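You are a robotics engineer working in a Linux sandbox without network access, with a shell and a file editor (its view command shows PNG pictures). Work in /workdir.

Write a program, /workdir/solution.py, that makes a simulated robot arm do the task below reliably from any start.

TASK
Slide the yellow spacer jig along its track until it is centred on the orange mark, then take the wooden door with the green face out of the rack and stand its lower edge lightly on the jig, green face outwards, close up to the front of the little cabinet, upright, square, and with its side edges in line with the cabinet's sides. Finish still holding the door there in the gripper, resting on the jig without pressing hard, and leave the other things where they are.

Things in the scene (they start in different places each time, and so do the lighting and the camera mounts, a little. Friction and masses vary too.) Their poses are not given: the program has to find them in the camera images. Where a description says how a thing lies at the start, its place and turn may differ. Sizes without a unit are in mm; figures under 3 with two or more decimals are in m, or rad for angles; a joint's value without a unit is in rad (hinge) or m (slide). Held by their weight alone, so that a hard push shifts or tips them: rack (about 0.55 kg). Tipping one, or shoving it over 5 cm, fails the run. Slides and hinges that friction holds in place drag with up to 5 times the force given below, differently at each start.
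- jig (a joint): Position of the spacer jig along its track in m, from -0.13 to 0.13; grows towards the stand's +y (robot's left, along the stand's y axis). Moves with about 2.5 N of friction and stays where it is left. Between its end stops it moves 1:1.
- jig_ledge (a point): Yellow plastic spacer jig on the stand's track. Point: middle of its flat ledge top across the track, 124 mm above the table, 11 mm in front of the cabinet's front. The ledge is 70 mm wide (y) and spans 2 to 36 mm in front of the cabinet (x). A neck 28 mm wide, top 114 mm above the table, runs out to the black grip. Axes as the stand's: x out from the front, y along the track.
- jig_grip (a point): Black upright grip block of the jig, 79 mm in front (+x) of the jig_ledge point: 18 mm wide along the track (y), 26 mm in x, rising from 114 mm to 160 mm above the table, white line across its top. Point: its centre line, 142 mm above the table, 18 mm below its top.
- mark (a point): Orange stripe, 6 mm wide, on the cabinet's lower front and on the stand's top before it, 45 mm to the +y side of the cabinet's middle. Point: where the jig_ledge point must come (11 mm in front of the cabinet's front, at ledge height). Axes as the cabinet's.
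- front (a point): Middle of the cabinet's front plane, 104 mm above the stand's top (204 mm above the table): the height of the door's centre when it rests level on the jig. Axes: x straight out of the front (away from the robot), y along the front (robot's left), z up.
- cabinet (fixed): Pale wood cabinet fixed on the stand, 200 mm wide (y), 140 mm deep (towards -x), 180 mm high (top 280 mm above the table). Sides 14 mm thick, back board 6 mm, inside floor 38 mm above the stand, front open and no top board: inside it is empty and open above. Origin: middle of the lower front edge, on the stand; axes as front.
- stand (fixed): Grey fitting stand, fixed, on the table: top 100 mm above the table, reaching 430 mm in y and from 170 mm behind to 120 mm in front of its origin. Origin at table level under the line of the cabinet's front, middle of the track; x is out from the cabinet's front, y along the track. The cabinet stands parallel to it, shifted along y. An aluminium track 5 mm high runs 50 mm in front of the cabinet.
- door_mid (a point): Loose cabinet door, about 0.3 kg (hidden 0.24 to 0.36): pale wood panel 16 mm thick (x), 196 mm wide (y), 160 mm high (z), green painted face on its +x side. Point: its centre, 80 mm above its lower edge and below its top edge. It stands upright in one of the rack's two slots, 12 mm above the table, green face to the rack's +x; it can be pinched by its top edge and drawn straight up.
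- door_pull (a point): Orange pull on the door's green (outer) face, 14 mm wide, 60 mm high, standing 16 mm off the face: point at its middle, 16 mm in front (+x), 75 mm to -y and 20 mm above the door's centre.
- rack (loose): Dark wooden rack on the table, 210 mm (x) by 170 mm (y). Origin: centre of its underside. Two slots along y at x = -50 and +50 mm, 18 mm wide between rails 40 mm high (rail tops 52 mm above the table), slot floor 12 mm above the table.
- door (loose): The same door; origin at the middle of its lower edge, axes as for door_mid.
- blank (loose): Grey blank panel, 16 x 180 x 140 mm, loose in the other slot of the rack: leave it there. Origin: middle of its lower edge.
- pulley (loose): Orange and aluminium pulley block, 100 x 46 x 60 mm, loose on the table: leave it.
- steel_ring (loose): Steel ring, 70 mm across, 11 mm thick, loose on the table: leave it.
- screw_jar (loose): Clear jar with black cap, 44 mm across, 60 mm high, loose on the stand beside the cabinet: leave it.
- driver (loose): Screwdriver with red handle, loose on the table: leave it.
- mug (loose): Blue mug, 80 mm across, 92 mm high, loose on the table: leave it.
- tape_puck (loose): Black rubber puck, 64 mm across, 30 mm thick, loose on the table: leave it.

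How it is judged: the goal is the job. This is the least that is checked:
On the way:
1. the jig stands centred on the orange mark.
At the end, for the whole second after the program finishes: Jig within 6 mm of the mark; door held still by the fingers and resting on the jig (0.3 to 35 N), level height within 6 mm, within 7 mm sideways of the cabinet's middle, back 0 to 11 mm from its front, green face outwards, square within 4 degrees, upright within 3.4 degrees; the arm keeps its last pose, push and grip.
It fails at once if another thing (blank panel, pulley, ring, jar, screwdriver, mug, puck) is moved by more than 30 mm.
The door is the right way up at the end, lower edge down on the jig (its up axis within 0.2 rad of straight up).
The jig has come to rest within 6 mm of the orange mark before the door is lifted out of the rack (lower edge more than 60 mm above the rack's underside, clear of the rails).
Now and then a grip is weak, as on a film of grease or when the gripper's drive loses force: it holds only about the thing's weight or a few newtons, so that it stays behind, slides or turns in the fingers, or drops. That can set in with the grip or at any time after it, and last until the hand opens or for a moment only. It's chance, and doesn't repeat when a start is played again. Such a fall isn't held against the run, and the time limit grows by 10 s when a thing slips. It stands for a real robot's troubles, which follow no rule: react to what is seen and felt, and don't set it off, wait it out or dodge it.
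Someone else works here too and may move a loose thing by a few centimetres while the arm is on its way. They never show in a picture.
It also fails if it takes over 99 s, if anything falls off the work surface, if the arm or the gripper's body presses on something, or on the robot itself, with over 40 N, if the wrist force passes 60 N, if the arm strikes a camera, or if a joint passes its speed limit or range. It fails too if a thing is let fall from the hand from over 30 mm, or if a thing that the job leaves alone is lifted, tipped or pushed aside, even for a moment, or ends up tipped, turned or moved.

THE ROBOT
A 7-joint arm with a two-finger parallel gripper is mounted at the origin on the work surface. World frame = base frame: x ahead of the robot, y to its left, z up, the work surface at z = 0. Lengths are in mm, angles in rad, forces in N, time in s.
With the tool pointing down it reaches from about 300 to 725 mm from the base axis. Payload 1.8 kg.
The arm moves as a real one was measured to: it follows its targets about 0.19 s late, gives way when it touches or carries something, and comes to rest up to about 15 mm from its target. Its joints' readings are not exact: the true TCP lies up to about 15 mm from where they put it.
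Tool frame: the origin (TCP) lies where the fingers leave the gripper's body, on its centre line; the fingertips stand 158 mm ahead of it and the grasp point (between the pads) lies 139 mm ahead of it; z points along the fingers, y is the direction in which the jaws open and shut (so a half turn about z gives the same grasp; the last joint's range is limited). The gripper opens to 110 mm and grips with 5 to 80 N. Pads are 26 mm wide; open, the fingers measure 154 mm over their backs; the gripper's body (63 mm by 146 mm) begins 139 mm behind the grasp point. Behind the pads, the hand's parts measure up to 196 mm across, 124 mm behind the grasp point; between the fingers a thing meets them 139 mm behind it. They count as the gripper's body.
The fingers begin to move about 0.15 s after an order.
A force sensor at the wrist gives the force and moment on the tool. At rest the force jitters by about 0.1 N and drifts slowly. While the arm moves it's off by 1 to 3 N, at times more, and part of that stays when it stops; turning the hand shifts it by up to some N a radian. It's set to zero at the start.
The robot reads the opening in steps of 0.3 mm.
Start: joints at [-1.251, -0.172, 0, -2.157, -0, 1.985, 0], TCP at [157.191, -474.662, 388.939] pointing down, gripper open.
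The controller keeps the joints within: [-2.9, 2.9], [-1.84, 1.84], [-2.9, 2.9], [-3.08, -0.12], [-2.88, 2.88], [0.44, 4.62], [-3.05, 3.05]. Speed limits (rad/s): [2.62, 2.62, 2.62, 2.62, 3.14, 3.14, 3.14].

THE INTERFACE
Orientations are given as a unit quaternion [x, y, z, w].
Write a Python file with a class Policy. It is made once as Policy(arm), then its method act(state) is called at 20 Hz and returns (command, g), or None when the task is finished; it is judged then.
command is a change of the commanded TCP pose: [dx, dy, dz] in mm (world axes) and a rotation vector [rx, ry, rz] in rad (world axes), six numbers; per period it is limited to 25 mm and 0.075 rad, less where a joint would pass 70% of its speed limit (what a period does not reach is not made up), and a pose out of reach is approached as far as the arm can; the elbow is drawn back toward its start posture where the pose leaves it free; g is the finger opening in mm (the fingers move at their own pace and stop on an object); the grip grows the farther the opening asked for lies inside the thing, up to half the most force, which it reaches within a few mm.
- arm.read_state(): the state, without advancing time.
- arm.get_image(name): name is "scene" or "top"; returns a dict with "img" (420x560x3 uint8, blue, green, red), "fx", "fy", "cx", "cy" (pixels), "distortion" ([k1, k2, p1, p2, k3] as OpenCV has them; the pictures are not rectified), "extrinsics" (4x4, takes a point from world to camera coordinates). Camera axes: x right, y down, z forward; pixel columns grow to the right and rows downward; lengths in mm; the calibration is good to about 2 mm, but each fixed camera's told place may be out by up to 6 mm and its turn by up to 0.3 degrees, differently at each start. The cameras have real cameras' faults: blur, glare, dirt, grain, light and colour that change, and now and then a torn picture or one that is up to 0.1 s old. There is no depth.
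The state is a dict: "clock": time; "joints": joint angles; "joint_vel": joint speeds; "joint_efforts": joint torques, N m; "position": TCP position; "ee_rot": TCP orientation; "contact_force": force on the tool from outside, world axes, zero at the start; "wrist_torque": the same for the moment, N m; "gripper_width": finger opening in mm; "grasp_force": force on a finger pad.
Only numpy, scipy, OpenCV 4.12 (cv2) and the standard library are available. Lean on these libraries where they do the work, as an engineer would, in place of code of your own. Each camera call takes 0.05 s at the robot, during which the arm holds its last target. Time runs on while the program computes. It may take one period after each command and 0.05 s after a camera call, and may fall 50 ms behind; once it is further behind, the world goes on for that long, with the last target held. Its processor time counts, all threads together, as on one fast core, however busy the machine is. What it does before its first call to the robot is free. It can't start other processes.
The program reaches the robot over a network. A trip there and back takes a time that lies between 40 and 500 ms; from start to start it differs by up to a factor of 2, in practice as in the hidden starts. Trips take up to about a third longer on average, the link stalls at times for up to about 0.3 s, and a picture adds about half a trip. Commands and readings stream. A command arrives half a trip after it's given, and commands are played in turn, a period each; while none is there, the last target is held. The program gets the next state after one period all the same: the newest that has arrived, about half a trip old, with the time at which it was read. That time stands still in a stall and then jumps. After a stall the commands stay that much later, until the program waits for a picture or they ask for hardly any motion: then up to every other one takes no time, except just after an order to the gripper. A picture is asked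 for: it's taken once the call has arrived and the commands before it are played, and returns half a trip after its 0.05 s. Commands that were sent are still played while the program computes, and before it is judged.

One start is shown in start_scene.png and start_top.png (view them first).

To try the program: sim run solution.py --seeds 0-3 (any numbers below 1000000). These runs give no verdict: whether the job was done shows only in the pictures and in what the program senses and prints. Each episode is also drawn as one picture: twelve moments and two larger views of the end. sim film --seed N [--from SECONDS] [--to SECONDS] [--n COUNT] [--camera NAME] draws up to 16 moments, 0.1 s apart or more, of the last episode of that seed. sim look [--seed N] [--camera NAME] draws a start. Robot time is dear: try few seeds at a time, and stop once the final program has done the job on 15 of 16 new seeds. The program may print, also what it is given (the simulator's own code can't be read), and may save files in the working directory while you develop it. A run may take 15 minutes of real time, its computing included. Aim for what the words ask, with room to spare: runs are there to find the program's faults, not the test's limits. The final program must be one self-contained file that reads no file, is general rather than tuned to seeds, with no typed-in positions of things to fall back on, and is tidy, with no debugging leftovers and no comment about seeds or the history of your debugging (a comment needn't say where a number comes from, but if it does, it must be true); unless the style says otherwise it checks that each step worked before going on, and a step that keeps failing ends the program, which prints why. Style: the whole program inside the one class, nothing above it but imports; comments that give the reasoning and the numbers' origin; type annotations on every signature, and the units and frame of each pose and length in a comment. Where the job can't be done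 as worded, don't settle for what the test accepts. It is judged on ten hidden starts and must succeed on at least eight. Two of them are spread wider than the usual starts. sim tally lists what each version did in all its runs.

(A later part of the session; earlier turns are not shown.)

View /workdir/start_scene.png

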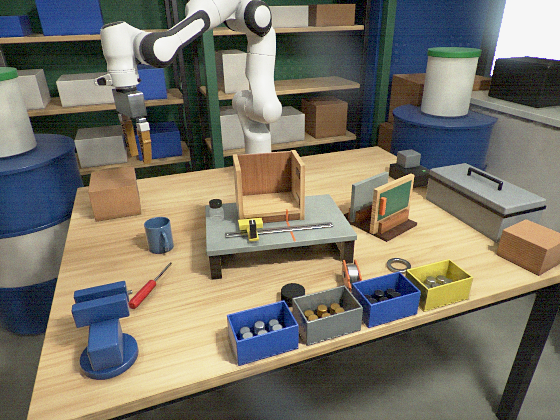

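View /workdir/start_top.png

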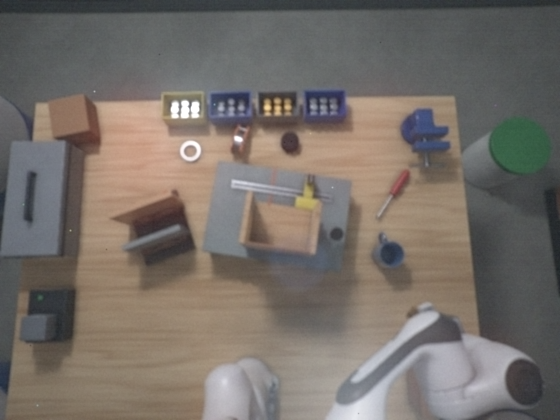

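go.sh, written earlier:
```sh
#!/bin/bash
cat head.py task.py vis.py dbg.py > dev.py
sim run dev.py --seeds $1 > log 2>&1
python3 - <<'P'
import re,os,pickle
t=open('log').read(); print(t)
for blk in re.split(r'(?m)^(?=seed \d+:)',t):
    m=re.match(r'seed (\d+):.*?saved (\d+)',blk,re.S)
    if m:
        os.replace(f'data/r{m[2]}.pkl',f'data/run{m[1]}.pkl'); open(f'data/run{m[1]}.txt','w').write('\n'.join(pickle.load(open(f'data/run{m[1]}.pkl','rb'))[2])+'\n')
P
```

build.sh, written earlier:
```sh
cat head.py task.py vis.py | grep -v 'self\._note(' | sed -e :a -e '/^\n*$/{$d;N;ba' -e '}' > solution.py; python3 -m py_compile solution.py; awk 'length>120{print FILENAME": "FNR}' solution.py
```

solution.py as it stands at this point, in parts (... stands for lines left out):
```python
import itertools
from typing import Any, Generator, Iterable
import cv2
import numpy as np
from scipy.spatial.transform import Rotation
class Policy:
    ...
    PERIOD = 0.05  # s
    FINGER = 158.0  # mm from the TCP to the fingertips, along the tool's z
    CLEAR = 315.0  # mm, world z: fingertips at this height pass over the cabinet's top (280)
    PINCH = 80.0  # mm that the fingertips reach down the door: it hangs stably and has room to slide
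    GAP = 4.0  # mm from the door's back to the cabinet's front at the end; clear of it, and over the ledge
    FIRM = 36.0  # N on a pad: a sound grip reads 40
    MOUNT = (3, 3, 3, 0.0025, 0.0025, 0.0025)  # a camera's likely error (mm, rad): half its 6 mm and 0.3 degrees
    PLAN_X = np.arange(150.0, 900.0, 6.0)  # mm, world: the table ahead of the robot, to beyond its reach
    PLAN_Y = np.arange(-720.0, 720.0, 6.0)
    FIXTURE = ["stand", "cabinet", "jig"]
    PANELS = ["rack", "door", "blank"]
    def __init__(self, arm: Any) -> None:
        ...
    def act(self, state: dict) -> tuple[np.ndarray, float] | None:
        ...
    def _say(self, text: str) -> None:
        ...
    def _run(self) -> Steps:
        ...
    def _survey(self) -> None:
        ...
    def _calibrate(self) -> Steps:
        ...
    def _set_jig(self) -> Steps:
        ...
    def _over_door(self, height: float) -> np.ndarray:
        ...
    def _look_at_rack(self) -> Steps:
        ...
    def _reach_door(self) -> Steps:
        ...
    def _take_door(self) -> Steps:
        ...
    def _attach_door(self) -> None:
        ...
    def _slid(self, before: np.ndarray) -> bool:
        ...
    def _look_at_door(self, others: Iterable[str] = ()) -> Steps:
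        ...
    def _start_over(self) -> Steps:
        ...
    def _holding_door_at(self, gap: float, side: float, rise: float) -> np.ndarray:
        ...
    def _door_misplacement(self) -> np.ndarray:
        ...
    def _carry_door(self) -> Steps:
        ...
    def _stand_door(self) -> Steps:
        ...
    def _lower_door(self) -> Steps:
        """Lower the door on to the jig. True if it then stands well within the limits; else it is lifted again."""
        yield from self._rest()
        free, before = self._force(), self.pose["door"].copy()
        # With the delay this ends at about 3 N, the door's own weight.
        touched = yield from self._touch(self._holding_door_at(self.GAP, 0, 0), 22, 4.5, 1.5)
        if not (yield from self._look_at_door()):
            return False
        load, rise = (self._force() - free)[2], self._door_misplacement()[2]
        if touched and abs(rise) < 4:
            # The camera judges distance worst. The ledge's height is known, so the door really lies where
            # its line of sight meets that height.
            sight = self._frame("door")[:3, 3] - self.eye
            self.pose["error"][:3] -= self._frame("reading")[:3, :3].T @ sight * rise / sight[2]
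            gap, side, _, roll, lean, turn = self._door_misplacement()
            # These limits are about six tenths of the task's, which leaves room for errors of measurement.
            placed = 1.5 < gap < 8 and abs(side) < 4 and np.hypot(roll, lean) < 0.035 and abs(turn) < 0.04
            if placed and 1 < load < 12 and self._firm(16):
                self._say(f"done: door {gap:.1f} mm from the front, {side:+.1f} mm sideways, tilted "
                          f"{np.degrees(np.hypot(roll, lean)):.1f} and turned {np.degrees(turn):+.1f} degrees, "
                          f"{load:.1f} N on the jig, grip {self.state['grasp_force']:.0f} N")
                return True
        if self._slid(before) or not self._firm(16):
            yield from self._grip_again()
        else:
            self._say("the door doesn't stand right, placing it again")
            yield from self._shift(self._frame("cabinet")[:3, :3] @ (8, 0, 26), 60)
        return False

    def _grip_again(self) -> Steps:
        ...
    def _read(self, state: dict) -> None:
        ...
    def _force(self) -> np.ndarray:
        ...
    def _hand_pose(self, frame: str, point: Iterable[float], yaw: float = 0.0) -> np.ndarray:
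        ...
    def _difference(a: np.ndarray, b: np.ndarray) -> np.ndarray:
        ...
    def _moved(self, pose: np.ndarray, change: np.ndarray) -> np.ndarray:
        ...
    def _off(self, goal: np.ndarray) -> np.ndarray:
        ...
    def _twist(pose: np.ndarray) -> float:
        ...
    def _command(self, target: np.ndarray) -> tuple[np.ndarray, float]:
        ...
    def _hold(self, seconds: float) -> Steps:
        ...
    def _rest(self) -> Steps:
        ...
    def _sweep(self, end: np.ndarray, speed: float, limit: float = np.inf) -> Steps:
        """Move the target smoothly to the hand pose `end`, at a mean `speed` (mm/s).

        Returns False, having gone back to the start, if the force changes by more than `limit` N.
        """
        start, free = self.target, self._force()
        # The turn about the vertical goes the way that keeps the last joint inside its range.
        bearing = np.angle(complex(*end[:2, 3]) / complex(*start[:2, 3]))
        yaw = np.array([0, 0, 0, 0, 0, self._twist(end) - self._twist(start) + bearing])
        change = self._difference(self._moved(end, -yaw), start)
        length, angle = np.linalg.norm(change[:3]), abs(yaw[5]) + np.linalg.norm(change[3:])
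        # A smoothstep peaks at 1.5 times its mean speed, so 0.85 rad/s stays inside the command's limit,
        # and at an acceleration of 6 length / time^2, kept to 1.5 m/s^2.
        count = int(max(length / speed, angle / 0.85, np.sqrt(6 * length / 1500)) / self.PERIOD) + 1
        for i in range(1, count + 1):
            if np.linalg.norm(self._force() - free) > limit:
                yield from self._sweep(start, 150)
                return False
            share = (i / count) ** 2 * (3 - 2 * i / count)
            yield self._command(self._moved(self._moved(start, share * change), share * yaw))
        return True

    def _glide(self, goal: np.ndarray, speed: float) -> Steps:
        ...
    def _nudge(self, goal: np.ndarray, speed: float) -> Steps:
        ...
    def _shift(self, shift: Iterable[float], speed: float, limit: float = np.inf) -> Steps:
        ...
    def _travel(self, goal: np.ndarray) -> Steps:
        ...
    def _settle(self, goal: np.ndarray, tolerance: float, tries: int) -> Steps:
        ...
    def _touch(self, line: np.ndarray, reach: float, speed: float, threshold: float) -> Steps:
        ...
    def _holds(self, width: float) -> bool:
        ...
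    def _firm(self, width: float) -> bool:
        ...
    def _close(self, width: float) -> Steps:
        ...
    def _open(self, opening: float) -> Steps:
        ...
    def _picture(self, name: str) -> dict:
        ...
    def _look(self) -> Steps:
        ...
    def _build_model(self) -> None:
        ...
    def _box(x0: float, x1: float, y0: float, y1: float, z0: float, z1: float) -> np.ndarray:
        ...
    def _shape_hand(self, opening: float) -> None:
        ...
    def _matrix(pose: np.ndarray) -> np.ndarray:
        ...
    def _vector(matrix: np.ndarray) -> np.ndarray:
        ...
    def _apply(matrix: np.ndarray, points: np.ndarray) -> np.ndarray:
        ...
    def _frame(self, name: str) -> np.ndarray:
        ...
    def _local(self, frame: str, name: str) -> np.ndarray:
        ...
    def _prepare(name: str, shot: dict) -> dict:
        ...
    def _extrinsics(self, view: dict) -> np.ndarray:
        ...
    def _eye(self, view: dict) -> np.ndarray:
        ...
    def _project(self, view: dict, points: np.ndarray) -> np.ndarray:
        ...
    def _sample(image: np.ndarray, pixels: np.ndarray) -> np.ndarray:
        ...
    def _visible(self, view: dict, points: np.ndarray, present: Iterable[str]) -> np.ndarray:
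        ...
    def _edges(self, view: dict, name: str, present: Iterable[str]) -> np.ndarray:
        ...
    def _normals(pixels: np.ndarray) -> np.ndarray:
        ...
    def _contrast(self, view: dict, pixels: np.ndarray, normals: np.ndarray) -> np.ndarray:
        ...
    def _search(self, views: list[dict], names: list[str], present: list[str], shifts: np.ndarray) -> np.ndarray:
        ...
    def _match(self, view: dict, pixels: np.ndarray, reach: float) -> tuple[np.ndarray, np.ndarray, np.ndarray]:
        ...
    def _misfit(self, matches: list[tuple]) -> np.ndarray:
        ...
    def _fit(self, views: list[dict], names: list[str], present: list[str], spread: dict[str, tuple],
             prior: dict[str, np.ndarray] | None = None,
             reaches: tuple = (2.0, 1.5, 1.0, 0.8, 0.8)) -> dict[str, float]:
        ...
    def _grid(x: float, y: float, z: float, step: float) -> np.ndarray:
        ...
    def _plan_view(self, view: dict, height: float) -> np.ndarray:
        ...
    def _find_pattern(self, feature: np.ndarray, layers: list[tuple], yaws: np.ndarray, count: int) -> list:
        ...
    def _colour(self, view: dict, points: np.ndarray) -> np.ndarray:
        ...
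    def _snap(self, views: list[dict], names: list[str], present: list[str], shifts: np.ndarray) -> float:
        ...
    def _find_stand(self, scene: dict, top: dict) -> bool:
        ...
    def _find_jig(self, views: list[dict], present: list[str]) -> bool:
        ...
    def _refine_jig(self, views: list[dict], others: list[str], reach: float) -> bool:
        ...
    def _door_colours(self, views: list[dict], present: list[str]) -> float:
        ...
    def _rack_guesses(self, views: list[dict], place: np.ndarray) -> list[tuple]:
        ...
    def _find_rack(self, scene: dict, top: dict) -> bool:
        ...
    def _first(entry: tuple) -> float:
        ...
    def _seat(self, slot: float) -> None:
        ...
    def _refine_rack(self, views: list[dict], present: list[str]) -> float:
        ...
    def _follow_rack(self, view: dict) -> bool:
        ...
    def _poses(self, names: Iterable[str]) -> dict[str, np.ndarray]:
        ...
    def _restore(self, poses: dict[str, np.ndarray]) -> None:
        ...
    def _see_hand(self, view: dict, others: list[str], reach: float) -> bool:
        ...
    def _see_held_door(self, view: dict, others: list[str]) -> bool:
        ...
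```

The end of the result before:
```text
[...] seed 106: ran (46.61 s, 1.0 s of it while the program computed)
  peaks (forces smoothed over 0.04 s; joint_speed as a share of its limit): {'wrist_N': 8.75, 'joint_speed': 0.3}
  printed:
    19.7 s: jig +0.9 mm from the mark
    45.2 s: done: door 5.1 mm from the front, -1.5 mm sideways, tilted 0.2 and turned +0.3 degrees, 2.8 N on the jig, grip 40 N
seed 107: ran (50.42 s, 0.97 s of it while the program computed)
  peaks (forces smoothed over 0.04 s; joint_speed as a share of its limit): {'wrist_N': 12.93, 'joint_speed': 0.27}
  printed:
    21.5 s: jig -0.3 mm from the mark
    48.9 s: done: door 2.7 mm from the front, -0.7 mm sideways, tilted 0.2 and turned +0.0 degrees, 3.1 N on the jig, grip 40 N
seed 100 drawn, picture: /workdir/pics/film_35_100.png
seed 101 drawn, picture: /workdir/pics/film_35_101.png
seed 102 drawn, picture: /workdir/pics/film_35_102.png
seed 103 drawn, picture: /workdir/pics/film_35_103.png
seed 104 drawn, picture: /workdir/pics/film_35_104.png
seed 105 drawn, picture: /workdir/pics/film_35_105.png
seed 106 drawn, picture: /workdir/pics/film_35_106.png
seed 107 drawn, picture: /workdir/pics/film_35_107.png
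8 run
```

```bash
cd /workdir; python3 - <<'E'
import cv2,numpy as np
o=[cv2.resize(cv2.imread(f'pics/film_35_{s}.png')[780:1000,740:1080],None,fx=1.4,fy=1.4,interpolation=cv2.INTER_CUBIC) for s in range(100,108)]
cv2.imwrite('pics/z.png',np.vstack([np.hstack(o[:4]),np.hstack(o[4:])]))
E
./go.sh 100 >/dev/null; grep survey data/run100.txt; python3 - <<'E'
import pickle,numpy as np
np.set_printoptions(precision=2,suppress=True,linewidth=200)
log=pickle.load(open('data/run100.pkl','rb'))[0]
lim=np.array([2.62]*4+[3.14]*3)
for l in log:
    r=abs(l['joint_vel'])/lim
    if r.max()>.4: print('%.2f'%l['clock'],r,l['tip'],np.hypot(*l['tip'][:2]).round(),l['joints'][3])
for p in pickle.load(open('data/run100.pkl','rb'))[1]:
    l=max((l for l in log if l['clock']<=p['state']['clock']),key=lambda l:l['clock'],default=None)
    if l: print('%.1f'%l['clock'], p['after'][0]['reading'][:3]-[x for x in log if x['clock']<p['state']['clock']-.2][-1]['target'][:3,3] if p['state']['clock']>3 else '')
E
```

View /workdir/pics/z.png

```text
0.8 survey 0.54 stand [445.833 -80.578   0.      0.      0.      0.139] cabinet [  0.    -31.591   0.      0.      0.      0.   ] jig [  0.   -45.93   0.     0.     0.     0.  ] rack [506.423 393.731   0.      0.      0.      0.46 ] door [-49.962   4.733  12.      0.     -0.      0.001] blank [50.004  1.449 12.     0.    -0.003 -0.001]
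21.31 [0.1  0.02 0.12 0.03 0.02 0.   0.45] [537.98  -4.54 312.37] 538.0 -1.8299736125549084
21.35 [0.11 0.03 0.14 0.03 0.02 0.   0.49] [536.89  10.44 312.19] 537.0 -1.8329940718801891
21.40 [0.12 0.03 0.15 0.03 0.02 0.   0.53] [534.88  29.97 312.12] 536.0 -1.8368952710352136
21.46 [0.13 0.03 0.16 0.02 0.02 0.   0.57] [531.59  54.31 312.28] 534.0 -1.8410888740376758
21.50 [0.14 0.02 0.17 0.02 0.02 0.   0.59] [528.68  72.4  312.53] 534.0 -1.843402762969844
21.53 [0.14 0.02 0.17 0.01 0.02 0.   0.61] [526.07  87.13 312.79] 533.0 -1.8446266001910299
21.59 [0.14 0.01 0.16 0.   0.01 0.   0.57] [521.05 112.35 313.31] 533.0 -1.845332221684825
21.65 [0.14 0.   0.16 0.   0.01 0.   0.6 ] [515.29 136.37 313.52] 533.0 -1.8453406770966272
21.70 [0.14 0.   0.15 0.   0.01 0.   0.61] [509.6  156.3  313.32] 533.0 -1.845331423747654
21.74 [0.14 0.   0.15 0.   0.   0.   0.62] [504.36 172.53 313.14] 533.0 -1.845248823426543
21.79 [0.14 0.01 0.15 0.02 0.   0.   0.63] [497.82 191.82 313.13] 534.0 -1.8438747028763836
21.84 [0.15 0.04 0.14 0.05 0.   0.   0.62] [491.44 211.39 313.4 ] 535.0 -1.839352978138067
21.90 [0.16 0.07 0.13 0.08 0.   0.   0.61] [484.45 234.59 314.  ] 538.0 -1.8292510050903514
21.95 [0.16 0.09 0.12 0.11 0.   0.   0.59] [478.92 254.54 314.62] 542.0 -1.8166381458580543
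22.01 [0.17 0.11 0.1  0.13 0.   0.   0.56] [473.   277.4  315.28] 548.0 -1.7981082133703574
22.04 [0.17 0.13 0.08 0.14 0.01 0.   0.53] [469.96 289.98 315.57] 552.0 -1.7860645084669087
22.10 [0.17 0.14 0.06 0.15 0.03 0.   0.49] [465.62 310.32 315.9 ] 560.0 -1.7631862769411857
22.15 [0.16 0.15 0.04 0.16 0.04 0.   0.44] [462.94 325.88 315.95] 566.0 -1.7425452573449425
0.0 
0.0 
10.5 [-1.69  0.13 -3.05]
14.3 [  1.59 -21.94  -1.79]
15.8 [  2.1  -24.14  -1.82]
16.9 [  1.85 -21.65  -1.72]
19.4 [ 2.55 -1.8  -2.57]
23.2 [-2.77 -0.26 -4.88]
23.9 [-2.61 -0.96 -3.91]
27.0 [-2.71 -3.26 -0.96]
30.9 [  0.51  -4.87 -14.53]
36.5 [-10.23   1.91  -8.49]
37.1 [-10.26   0.89  -7.44]
38.4 [-5.74 -2.84 -7.07]
39.2 [-4.82 -3.62 -5.67]
45.1 [-5.1  -2.71 -3.08]
```

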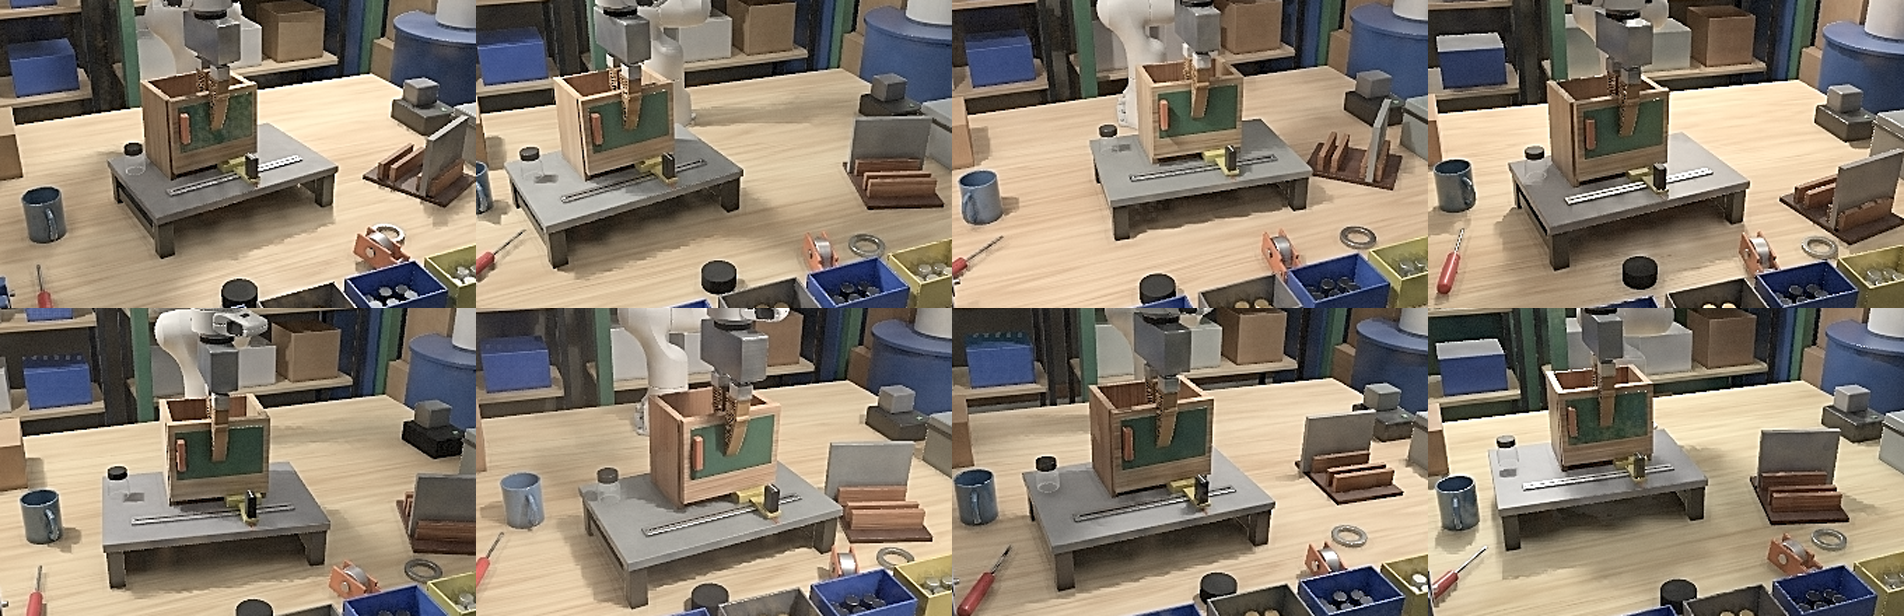

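```bash
cd /workdir; python3 - <<'E'
def rep(s,a,b):
    assert a in s,a
    return s.replace(a,b)
s=open('task.py').read()
s=rep(s,'''        yaw = np.array([0, 0, 0, 0, 0, self._twist(end) - self._twist(start) + bearing])
''','''        twist = self._twist(end) - self._twist(start)
        yaw = np.array([0, 0, 0, 0, 0, twist + bearing])
''')
s=rep(s,'''        # A smoothstep peaks at 1.5 times its mean speed, so 0.85 rad/s stays inside the command's limit,
        # and at an acceleration of 6 length / time^2, kept to 1.5 m/s^2.
        count = int(max(length / speed, angle / 0.85, np.sqrt(6 * length / 1500)) / self.PERIOD) + 1
''','''        # A smoothstep peaks at 1.5 times its mean speed, so 0.85 rad/s stays inside the command's limit
        # and 1.1 rad/s inside the last joint's. Its acceleration, 6 length / time^2, is kept to 1.5 m/s^2.
        seconds = max(length / speed, angle / 0.85, abs(twist) / 1.1, np.sqrt(6 * length / 1500))
        count = int(seconds / self.PERIOD) + 1
''')
s=rep(s,'''            self._say("the door doesn't stand right, placing it again")
''','''            gap, side = self._door_misplacement()[:2]
            self._say(f"not right yet (gap {gap:.1f} mm, {side:+.1f} mm sideways, {load:.1f} N), placing it again")
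''')
open('task.py','w').write(s)
E
bash build.sh; sim run solution.py --seeds 200-207 | grep -v -E "printed|drawn"
```

```text
seed 200: ran (50.59 s, 0.97 s of it while the program computed)
  peaks (forces smoothed over 0.04 s; joint_speed as a share of its limit): {'wrist_N': 9.78, 'joint_speed': 0.53}
    22.1 s: jig +0.5 mm from the mark
    49.1 s: done: door 5.4 mm from the front, -1.6 mm sideways, tilted 0.4 and turned +0.0 degrees, 3.1 N on the jig, grip 40 N
seed 201: ran (60.33 s, 0.96 s of it while the program computed)
  peaks (forces smoothed over 0.04 s; joint_speed as a share of its limit): {'wrist_N': 10.52, 'joint_speed': 0.22}
    21.2 s: jig -0.3 mm from the mark
    49.5 s: not right yet (gap -0.7 mm, -1.3 mm sideways, 3.4 N), placing it again
    58.8 s: done: door 6.4 mm from the front, -1.1 mm sideways, tilted 0.0 and turned +0.0 degrees, 3.5 N on the jig, grip 40 N
seed 202: ran (52.16 s, 0.93 s of it while the program computed)
  peaks (forces smoothed over 0.04 s; joint_speed as a share of its limit): {'wrist_N': 9.21, 'joint_speed': 0.26}
    21.5 s: jig +1.4 mm from the mark
    50.6 s: done: door 4.1 mm from the front, -0.3 mm sideways, tilted 0.2 and turned -0.0 degrees, 3.2 N on the jig, grip 40 N
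seed 203: ran (47.33 s, 2.23 s of it while the program computed)
  peaks (forces smoothed over 0.04 s; joint_speed as a share of its limit): {'wrist_N': 11.7, 'joint_speed': 0.24}
    20.5 s: jig -0.1 mm from the mark
    45.9 s: done: door 3.1 mm from the front, -3.1 mm sideways, tilted 0.2 and turned +0.0 degrees, 3.0 N on the jig, grip 40 N
seed 204: ran (49.83 s, 0.92 s of it while the program computed)
  peaks (forces smoothed over 0.04 s; joint_speed as a share of its limit): {'wrist_N': 10.79, 'joint_speed': 0.26}
    22.1 s: jig -0.9 mm from the mark
    48.3 s: done: door 4.3 mm from the front, -0.3 mm sideways, tilted 0.2 and turned +0.3 degrees, 3.1 N on the jig, grip 40 N
seed 205: ran (54.3 s, 1.31 s of it while the program computed)
  peaks (forces smoothed over 0.04 s; joint_speed as a share of its limit): {'wrist_N': 9.27, 'joint_speed': 0.36}
    19.9 s: jig -1.5 mm from the mark
    33.0 s: the grip on the door isn't sound, gripping again
    52.8 s: done: door 4.2 mm from the front, -0.0 mm sideways, tilted 0.2 and turned -0.0 degrees, 3.0 N on the jig, grip 40 N
seed 206: ran (50.05 s, 1.29 s of it while the program computed)
  peaks (forces smoothed over 0.04 s; joint_speed as a share of its limit): {'wrist_N': 9.1, 'joint_speed': 0.51}
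    22.2 s: jig -0.2 mm from the mark
    48.5 s: done: door 4.3 mm from the front, -0.8 mm sideways, tilted 0.4 and turned -0.1 degrees, 3.1 N on the jig, grip 40 N
seed 207: ran (45.91 s, 0.97 s of it while the program computed)
  peaks (forces smoothed over 0.04 s; joint_speed as a share of its limit): {'wrist_N': 10.28, 'joint_speed': 0.34}
    19.8 s: jig -0.3 mm from the mark
    44.5 s: done: door 3.5 mm from the front, -2.6 mm sideways, tilted 0.1 and turned +0.0 degrees, 2.7 N on the jig, grip 40 N
8 run
```

```bash
cd /workdir; sim run solution.py --seeds 208-215 | grep -v -E "printed|drawn"; sim tally; python3 - <<'E'
import cv2,numpy as np,glob
o=[cv2.resize(cv2.imread(glob.glob(f'pics/film_*_{s}.png')[0])[770:1000,750:1110],None,fx=1.33,fy=1.33,interpolation=cv2.INTER_CUBIC) for s in range(200,216)]
cv2.imwrite('pics/z.png',np.vstack([np.hstack(o[i:i+4]) for i in range(0,16,4)]))
E
```

View /workdir/pics/z.png

```text
seed 208: ran (48.38 s, 1.01 s of it while the program computed)
  peaks (forces smoothed over 0.04 s; joint_speed as a share of its limit): {'wrist_N': 13.23, 'joint_speed': 0.52}
    20.2 s: jig +0.6 mm from the mark
    46.9 s: done: door 3.0 mm from the front, +0.9 mm sideways, tilted 0.4 and turned -0.0 degrees, 2.7 N on the jig, grip 40 N
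seed 209: ran (57.09 s, 0.97 s of it while the program computed)
  peaks (forces smoothed over 0.04 s; joint_speed as a share of its limit): {'wrist_N': 11.01, 'joint_speed': 0.23}
    21.3 s: jig +0.6 mm from the mark
    46.4 s: not right yet (gap 4.2 mm, -4.4 mm sideways, 3.0 N), placing it again
    55.6 s: done: door 4.7 mm from the front, -0.9 mm sideways, tilted 0.2 and turned -0.1 degrees, 3.3 N on the jig, grip 40 N
seed 210: ran (59.34 s, 0.97 s of it while the program computed)
  peaks (forces smoothed over 0.04 s; joint_speed as a share of its limit): {'wrist_N': 8.23, 'joint_speed': 0.52}
    25.2 s: jig +3.7 mm from the mark
    33.5 s: jig +1.9 mm from the mark
    57.9 s: done: door 4.4 mm from the front, -2.7 mm sideways, tilted 0.3 and turned +0.2 degrees, 2.9 N on the jig, grip 40 N
seed 211: ran (48.12 s, 0.99 s of it while the program computed)
  peaks (forces smoothed over 0.04 s; joint_speed as a share of its limit): {'wrist_N': 10.18, 'joint_speed': 0.28}
    21.1 s: jig -0.3 mm from the mark
    46.6 s: done: door 5.1 mm from the front, -1.6 mm sideways, tilted 0.4 and turned +0.1 degrees, 3.3 N on the jig, grip 40 N
seed 212: ran (49.87 s, 1.01 s of it while the program computed)
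  peaks (forces smoothed over 0.04 s; joint_speed as a share of its limit): {'wrist_N': 7.92, 'joint_speed': 0.51}
    22.5 s: jig +0.3 mm from the mark
    48.4 s: done: door 2.7 mm from the front, +0.6 mm sideways, tilted 0.3 and turned +0.0 degrees, 3.5 N on the jig, grip 40 N
seed 213: ran (50.48 s, 1.05 s of it while the program computed)
  peaks (forces smoothed over 0.04 s; joint_speed as a share of its limit): {'wrist_N': 13.25, 'joint_speed': 0.53}
    21.9 s: jig +0.7 mm from the mark
    49.0 s: done: door 6.9 mm from the front, +2.0 mm sideways, tilted 0.5 and turned -0.0 degrees, 3.1 N on the jig, grip 40 N
seed 214: ran (49.93 s, 1.62 s of it while the program computed)
  peaks (forces smoothed over 0.04 s; joint_speed as a share of its limit): {'wrist_N': 9.36, 'joint_speed': 0.22}
    22.4 s: jig +1.7 mm from the mark
    48.4 s: done: door 2.4 mm from the front, -3.1 mm sideways, tilted 0.2 and turned +0.2 degrees, 2.7 N on the jig, grip 40 N
seed 215: ran (59.38 s, 0.98 s of it while the program computed)
  peaks (forces smoothed over 0.04 s; joint_speed as a share of its limit): {'wrist_N': 8.51, 'joint_speed': 0.46}
    22.1 s: jig -0.5 mm from the mark
    49.6 s: not right yet (gap 1.4 mm, +1.3 mm sideways, 2.8 N), placing it again
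    57.9 s: done: door 6.4 mm from the front, -0.6 mm sideways, tilted 0.1 and turned -0.1 degrees, 3.3 N on the jig, grip 40 N
8 run
version 1, grab.py: 2 runs, on seeds 0-1; peak wrist force 0 N, highest fall 0 mm, largest shift of a thing to be left alone 0 mm
version 2, grab.py: 10 runs, on seeds 2-11; peak wrist force 0 N, highest fall 0 mm, largest shift of a thing to be left alone 0 mm
version 3, e1.py: 2 runs, on seeds 1,7; peak wrist force 8 N, highest fall 0 mm, largest shift of a thing to be left alone 0 mm
version 4, dev.py: 1 runs, on seeds 1; peak wrist force 7 N, highest fall 0 mm, largest shift of a thing to be left alone 1 mm
version 5, dev.py: 4 runs, on seeds 2,4-5,8; peak wrist force 10 N, highest fall 0 mm, largest shift of a thing to be left alone 0 mm
version 6, dev.py: 4 runs, on seeds 12-15; peak wrist force 11 N, highest fall 0 mm, largest shift of a thing to be left alone 1 mm
version 7, dev.py: 4 runs, on seeds 12-15; peak wrist force 11 N, highest fall 1 mm, largest shift of a thing to be left alone 0 mm
version 8, solution.py: 8 runs, on seeds 100-107; peak wrist force 13 N, highest fall 0 mm, largest shift of a thing to be left alone 1 mm
version 9, dev.py: 1 runs, on seeds 100; peak wrist force 10 N, highest fall 0 mm, largest shift of a thing to be left alone 0 mm
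version 10, solution.py as it stands: 16 runs, on seeds 200-215; peak wrist force 13 N, highest fall 0 mm, largest shift of a thing to be left alone 2 mm
```

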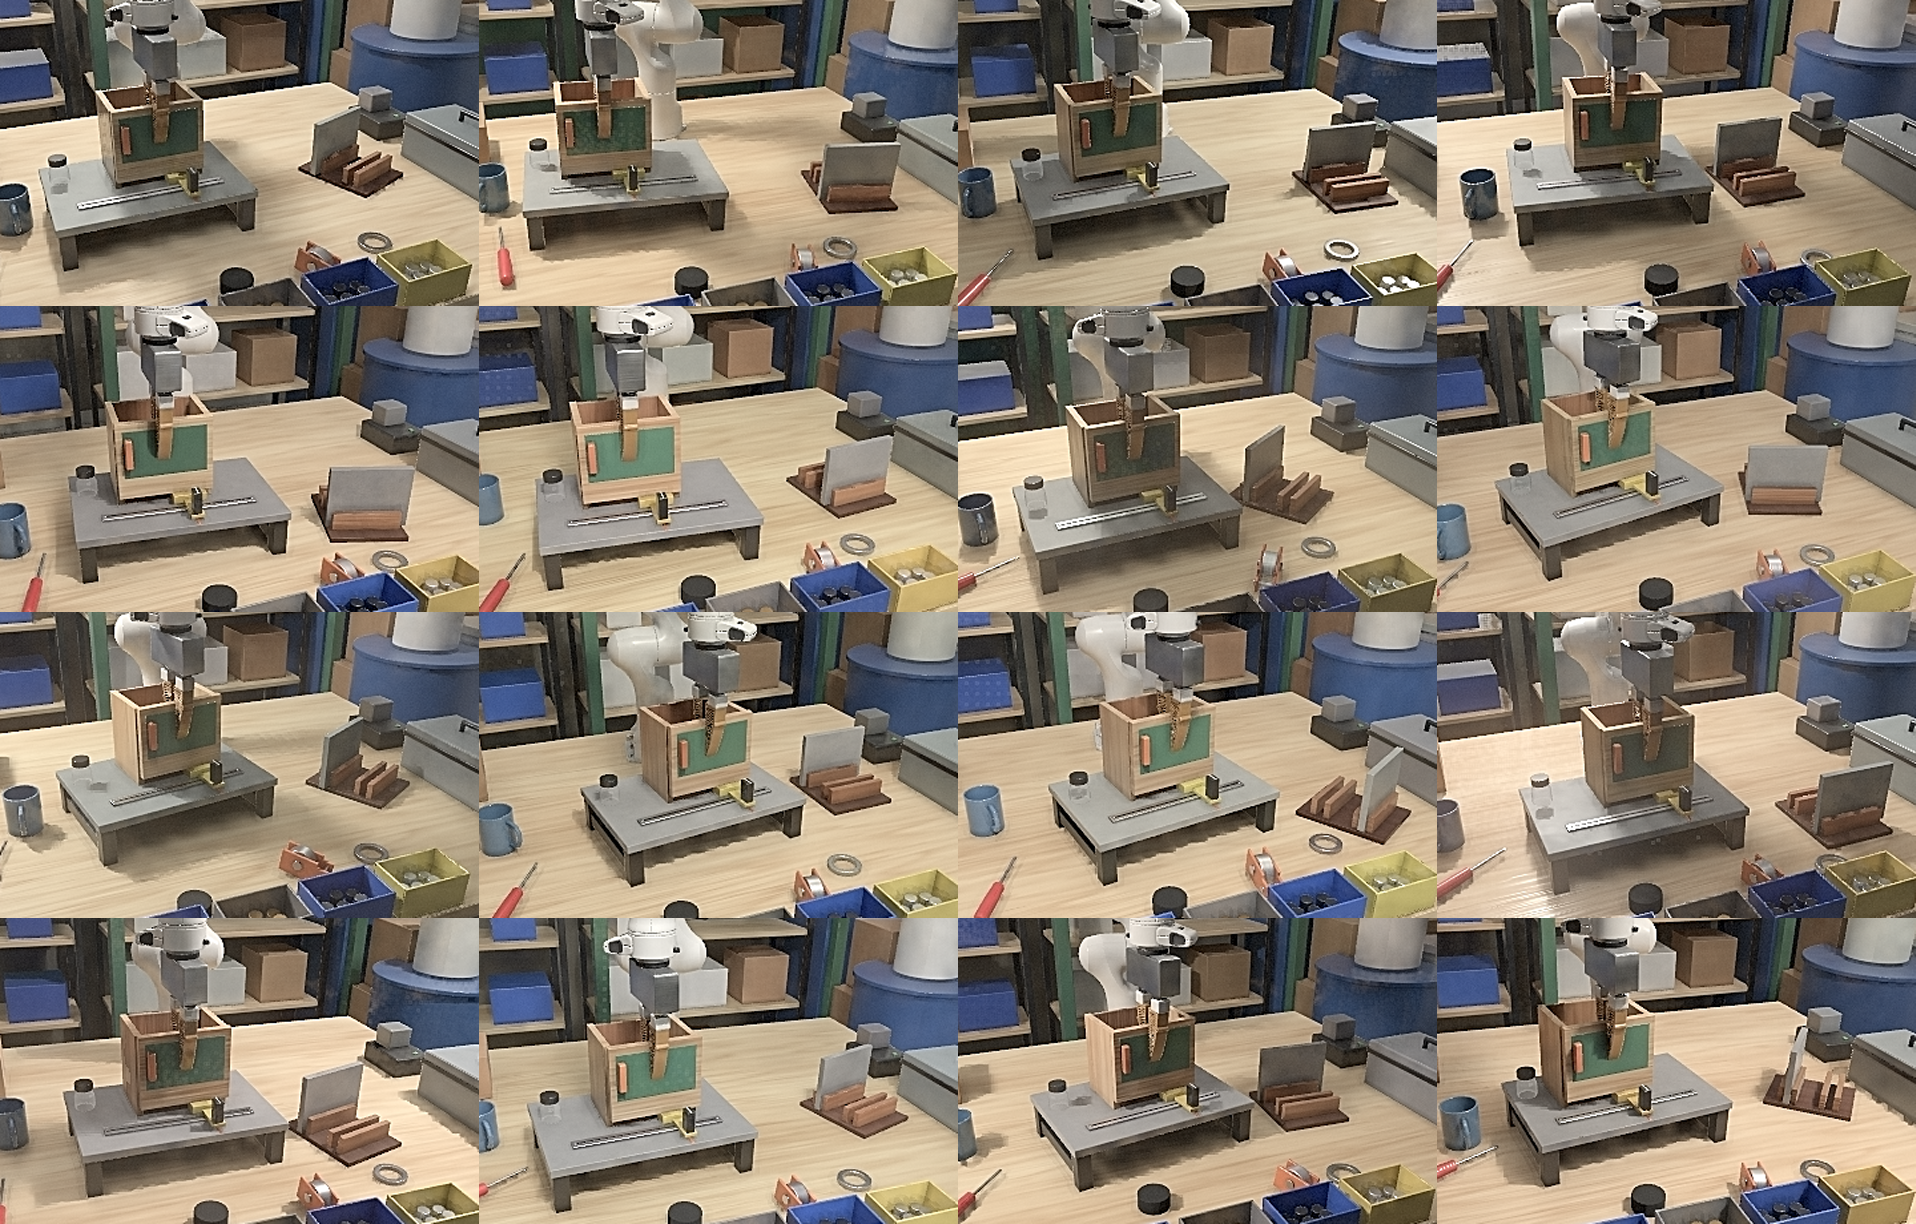

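```bash
cd /workdir; python3 - <<'E'
import ast
src=open('solution.py').read(); t=ast.parse(src)
print([type(n).__name__ for n in t.body])
for f in ast.walk(t):
    if isinstance(f,ast.FunctionDef):
        if f.returns is None or any(a.annotation is None for a in f.args.args if a.arg!='self'): print('unannotated',f.name)
        if src.count(f.name)<2 and f.name not in('act','__init__'): print('unused',f.name)
E
grep -n -i -E "seed|_note|debug|pickle|[^_]open\(|lambda" solution.py; mkdir -p dev; mv $(ls *.py *.sh log | grep -v '^solution.py$') data dev/; rm -rf __pycache__; ls; sim tally | tail -1
```

```text
['Import', 'ImportFrom', 'Import', 'Import', 'ImportFrom', 'ClassDef']
dev
pics
solution.py
start_scene.png
start_top.png
version 10, solution.py as it stands: 16 runs, on seeds 200-215; peak wrist force 13 N, highest fall 0 mm, largest shift of a thing to be left alone 2 mm
```

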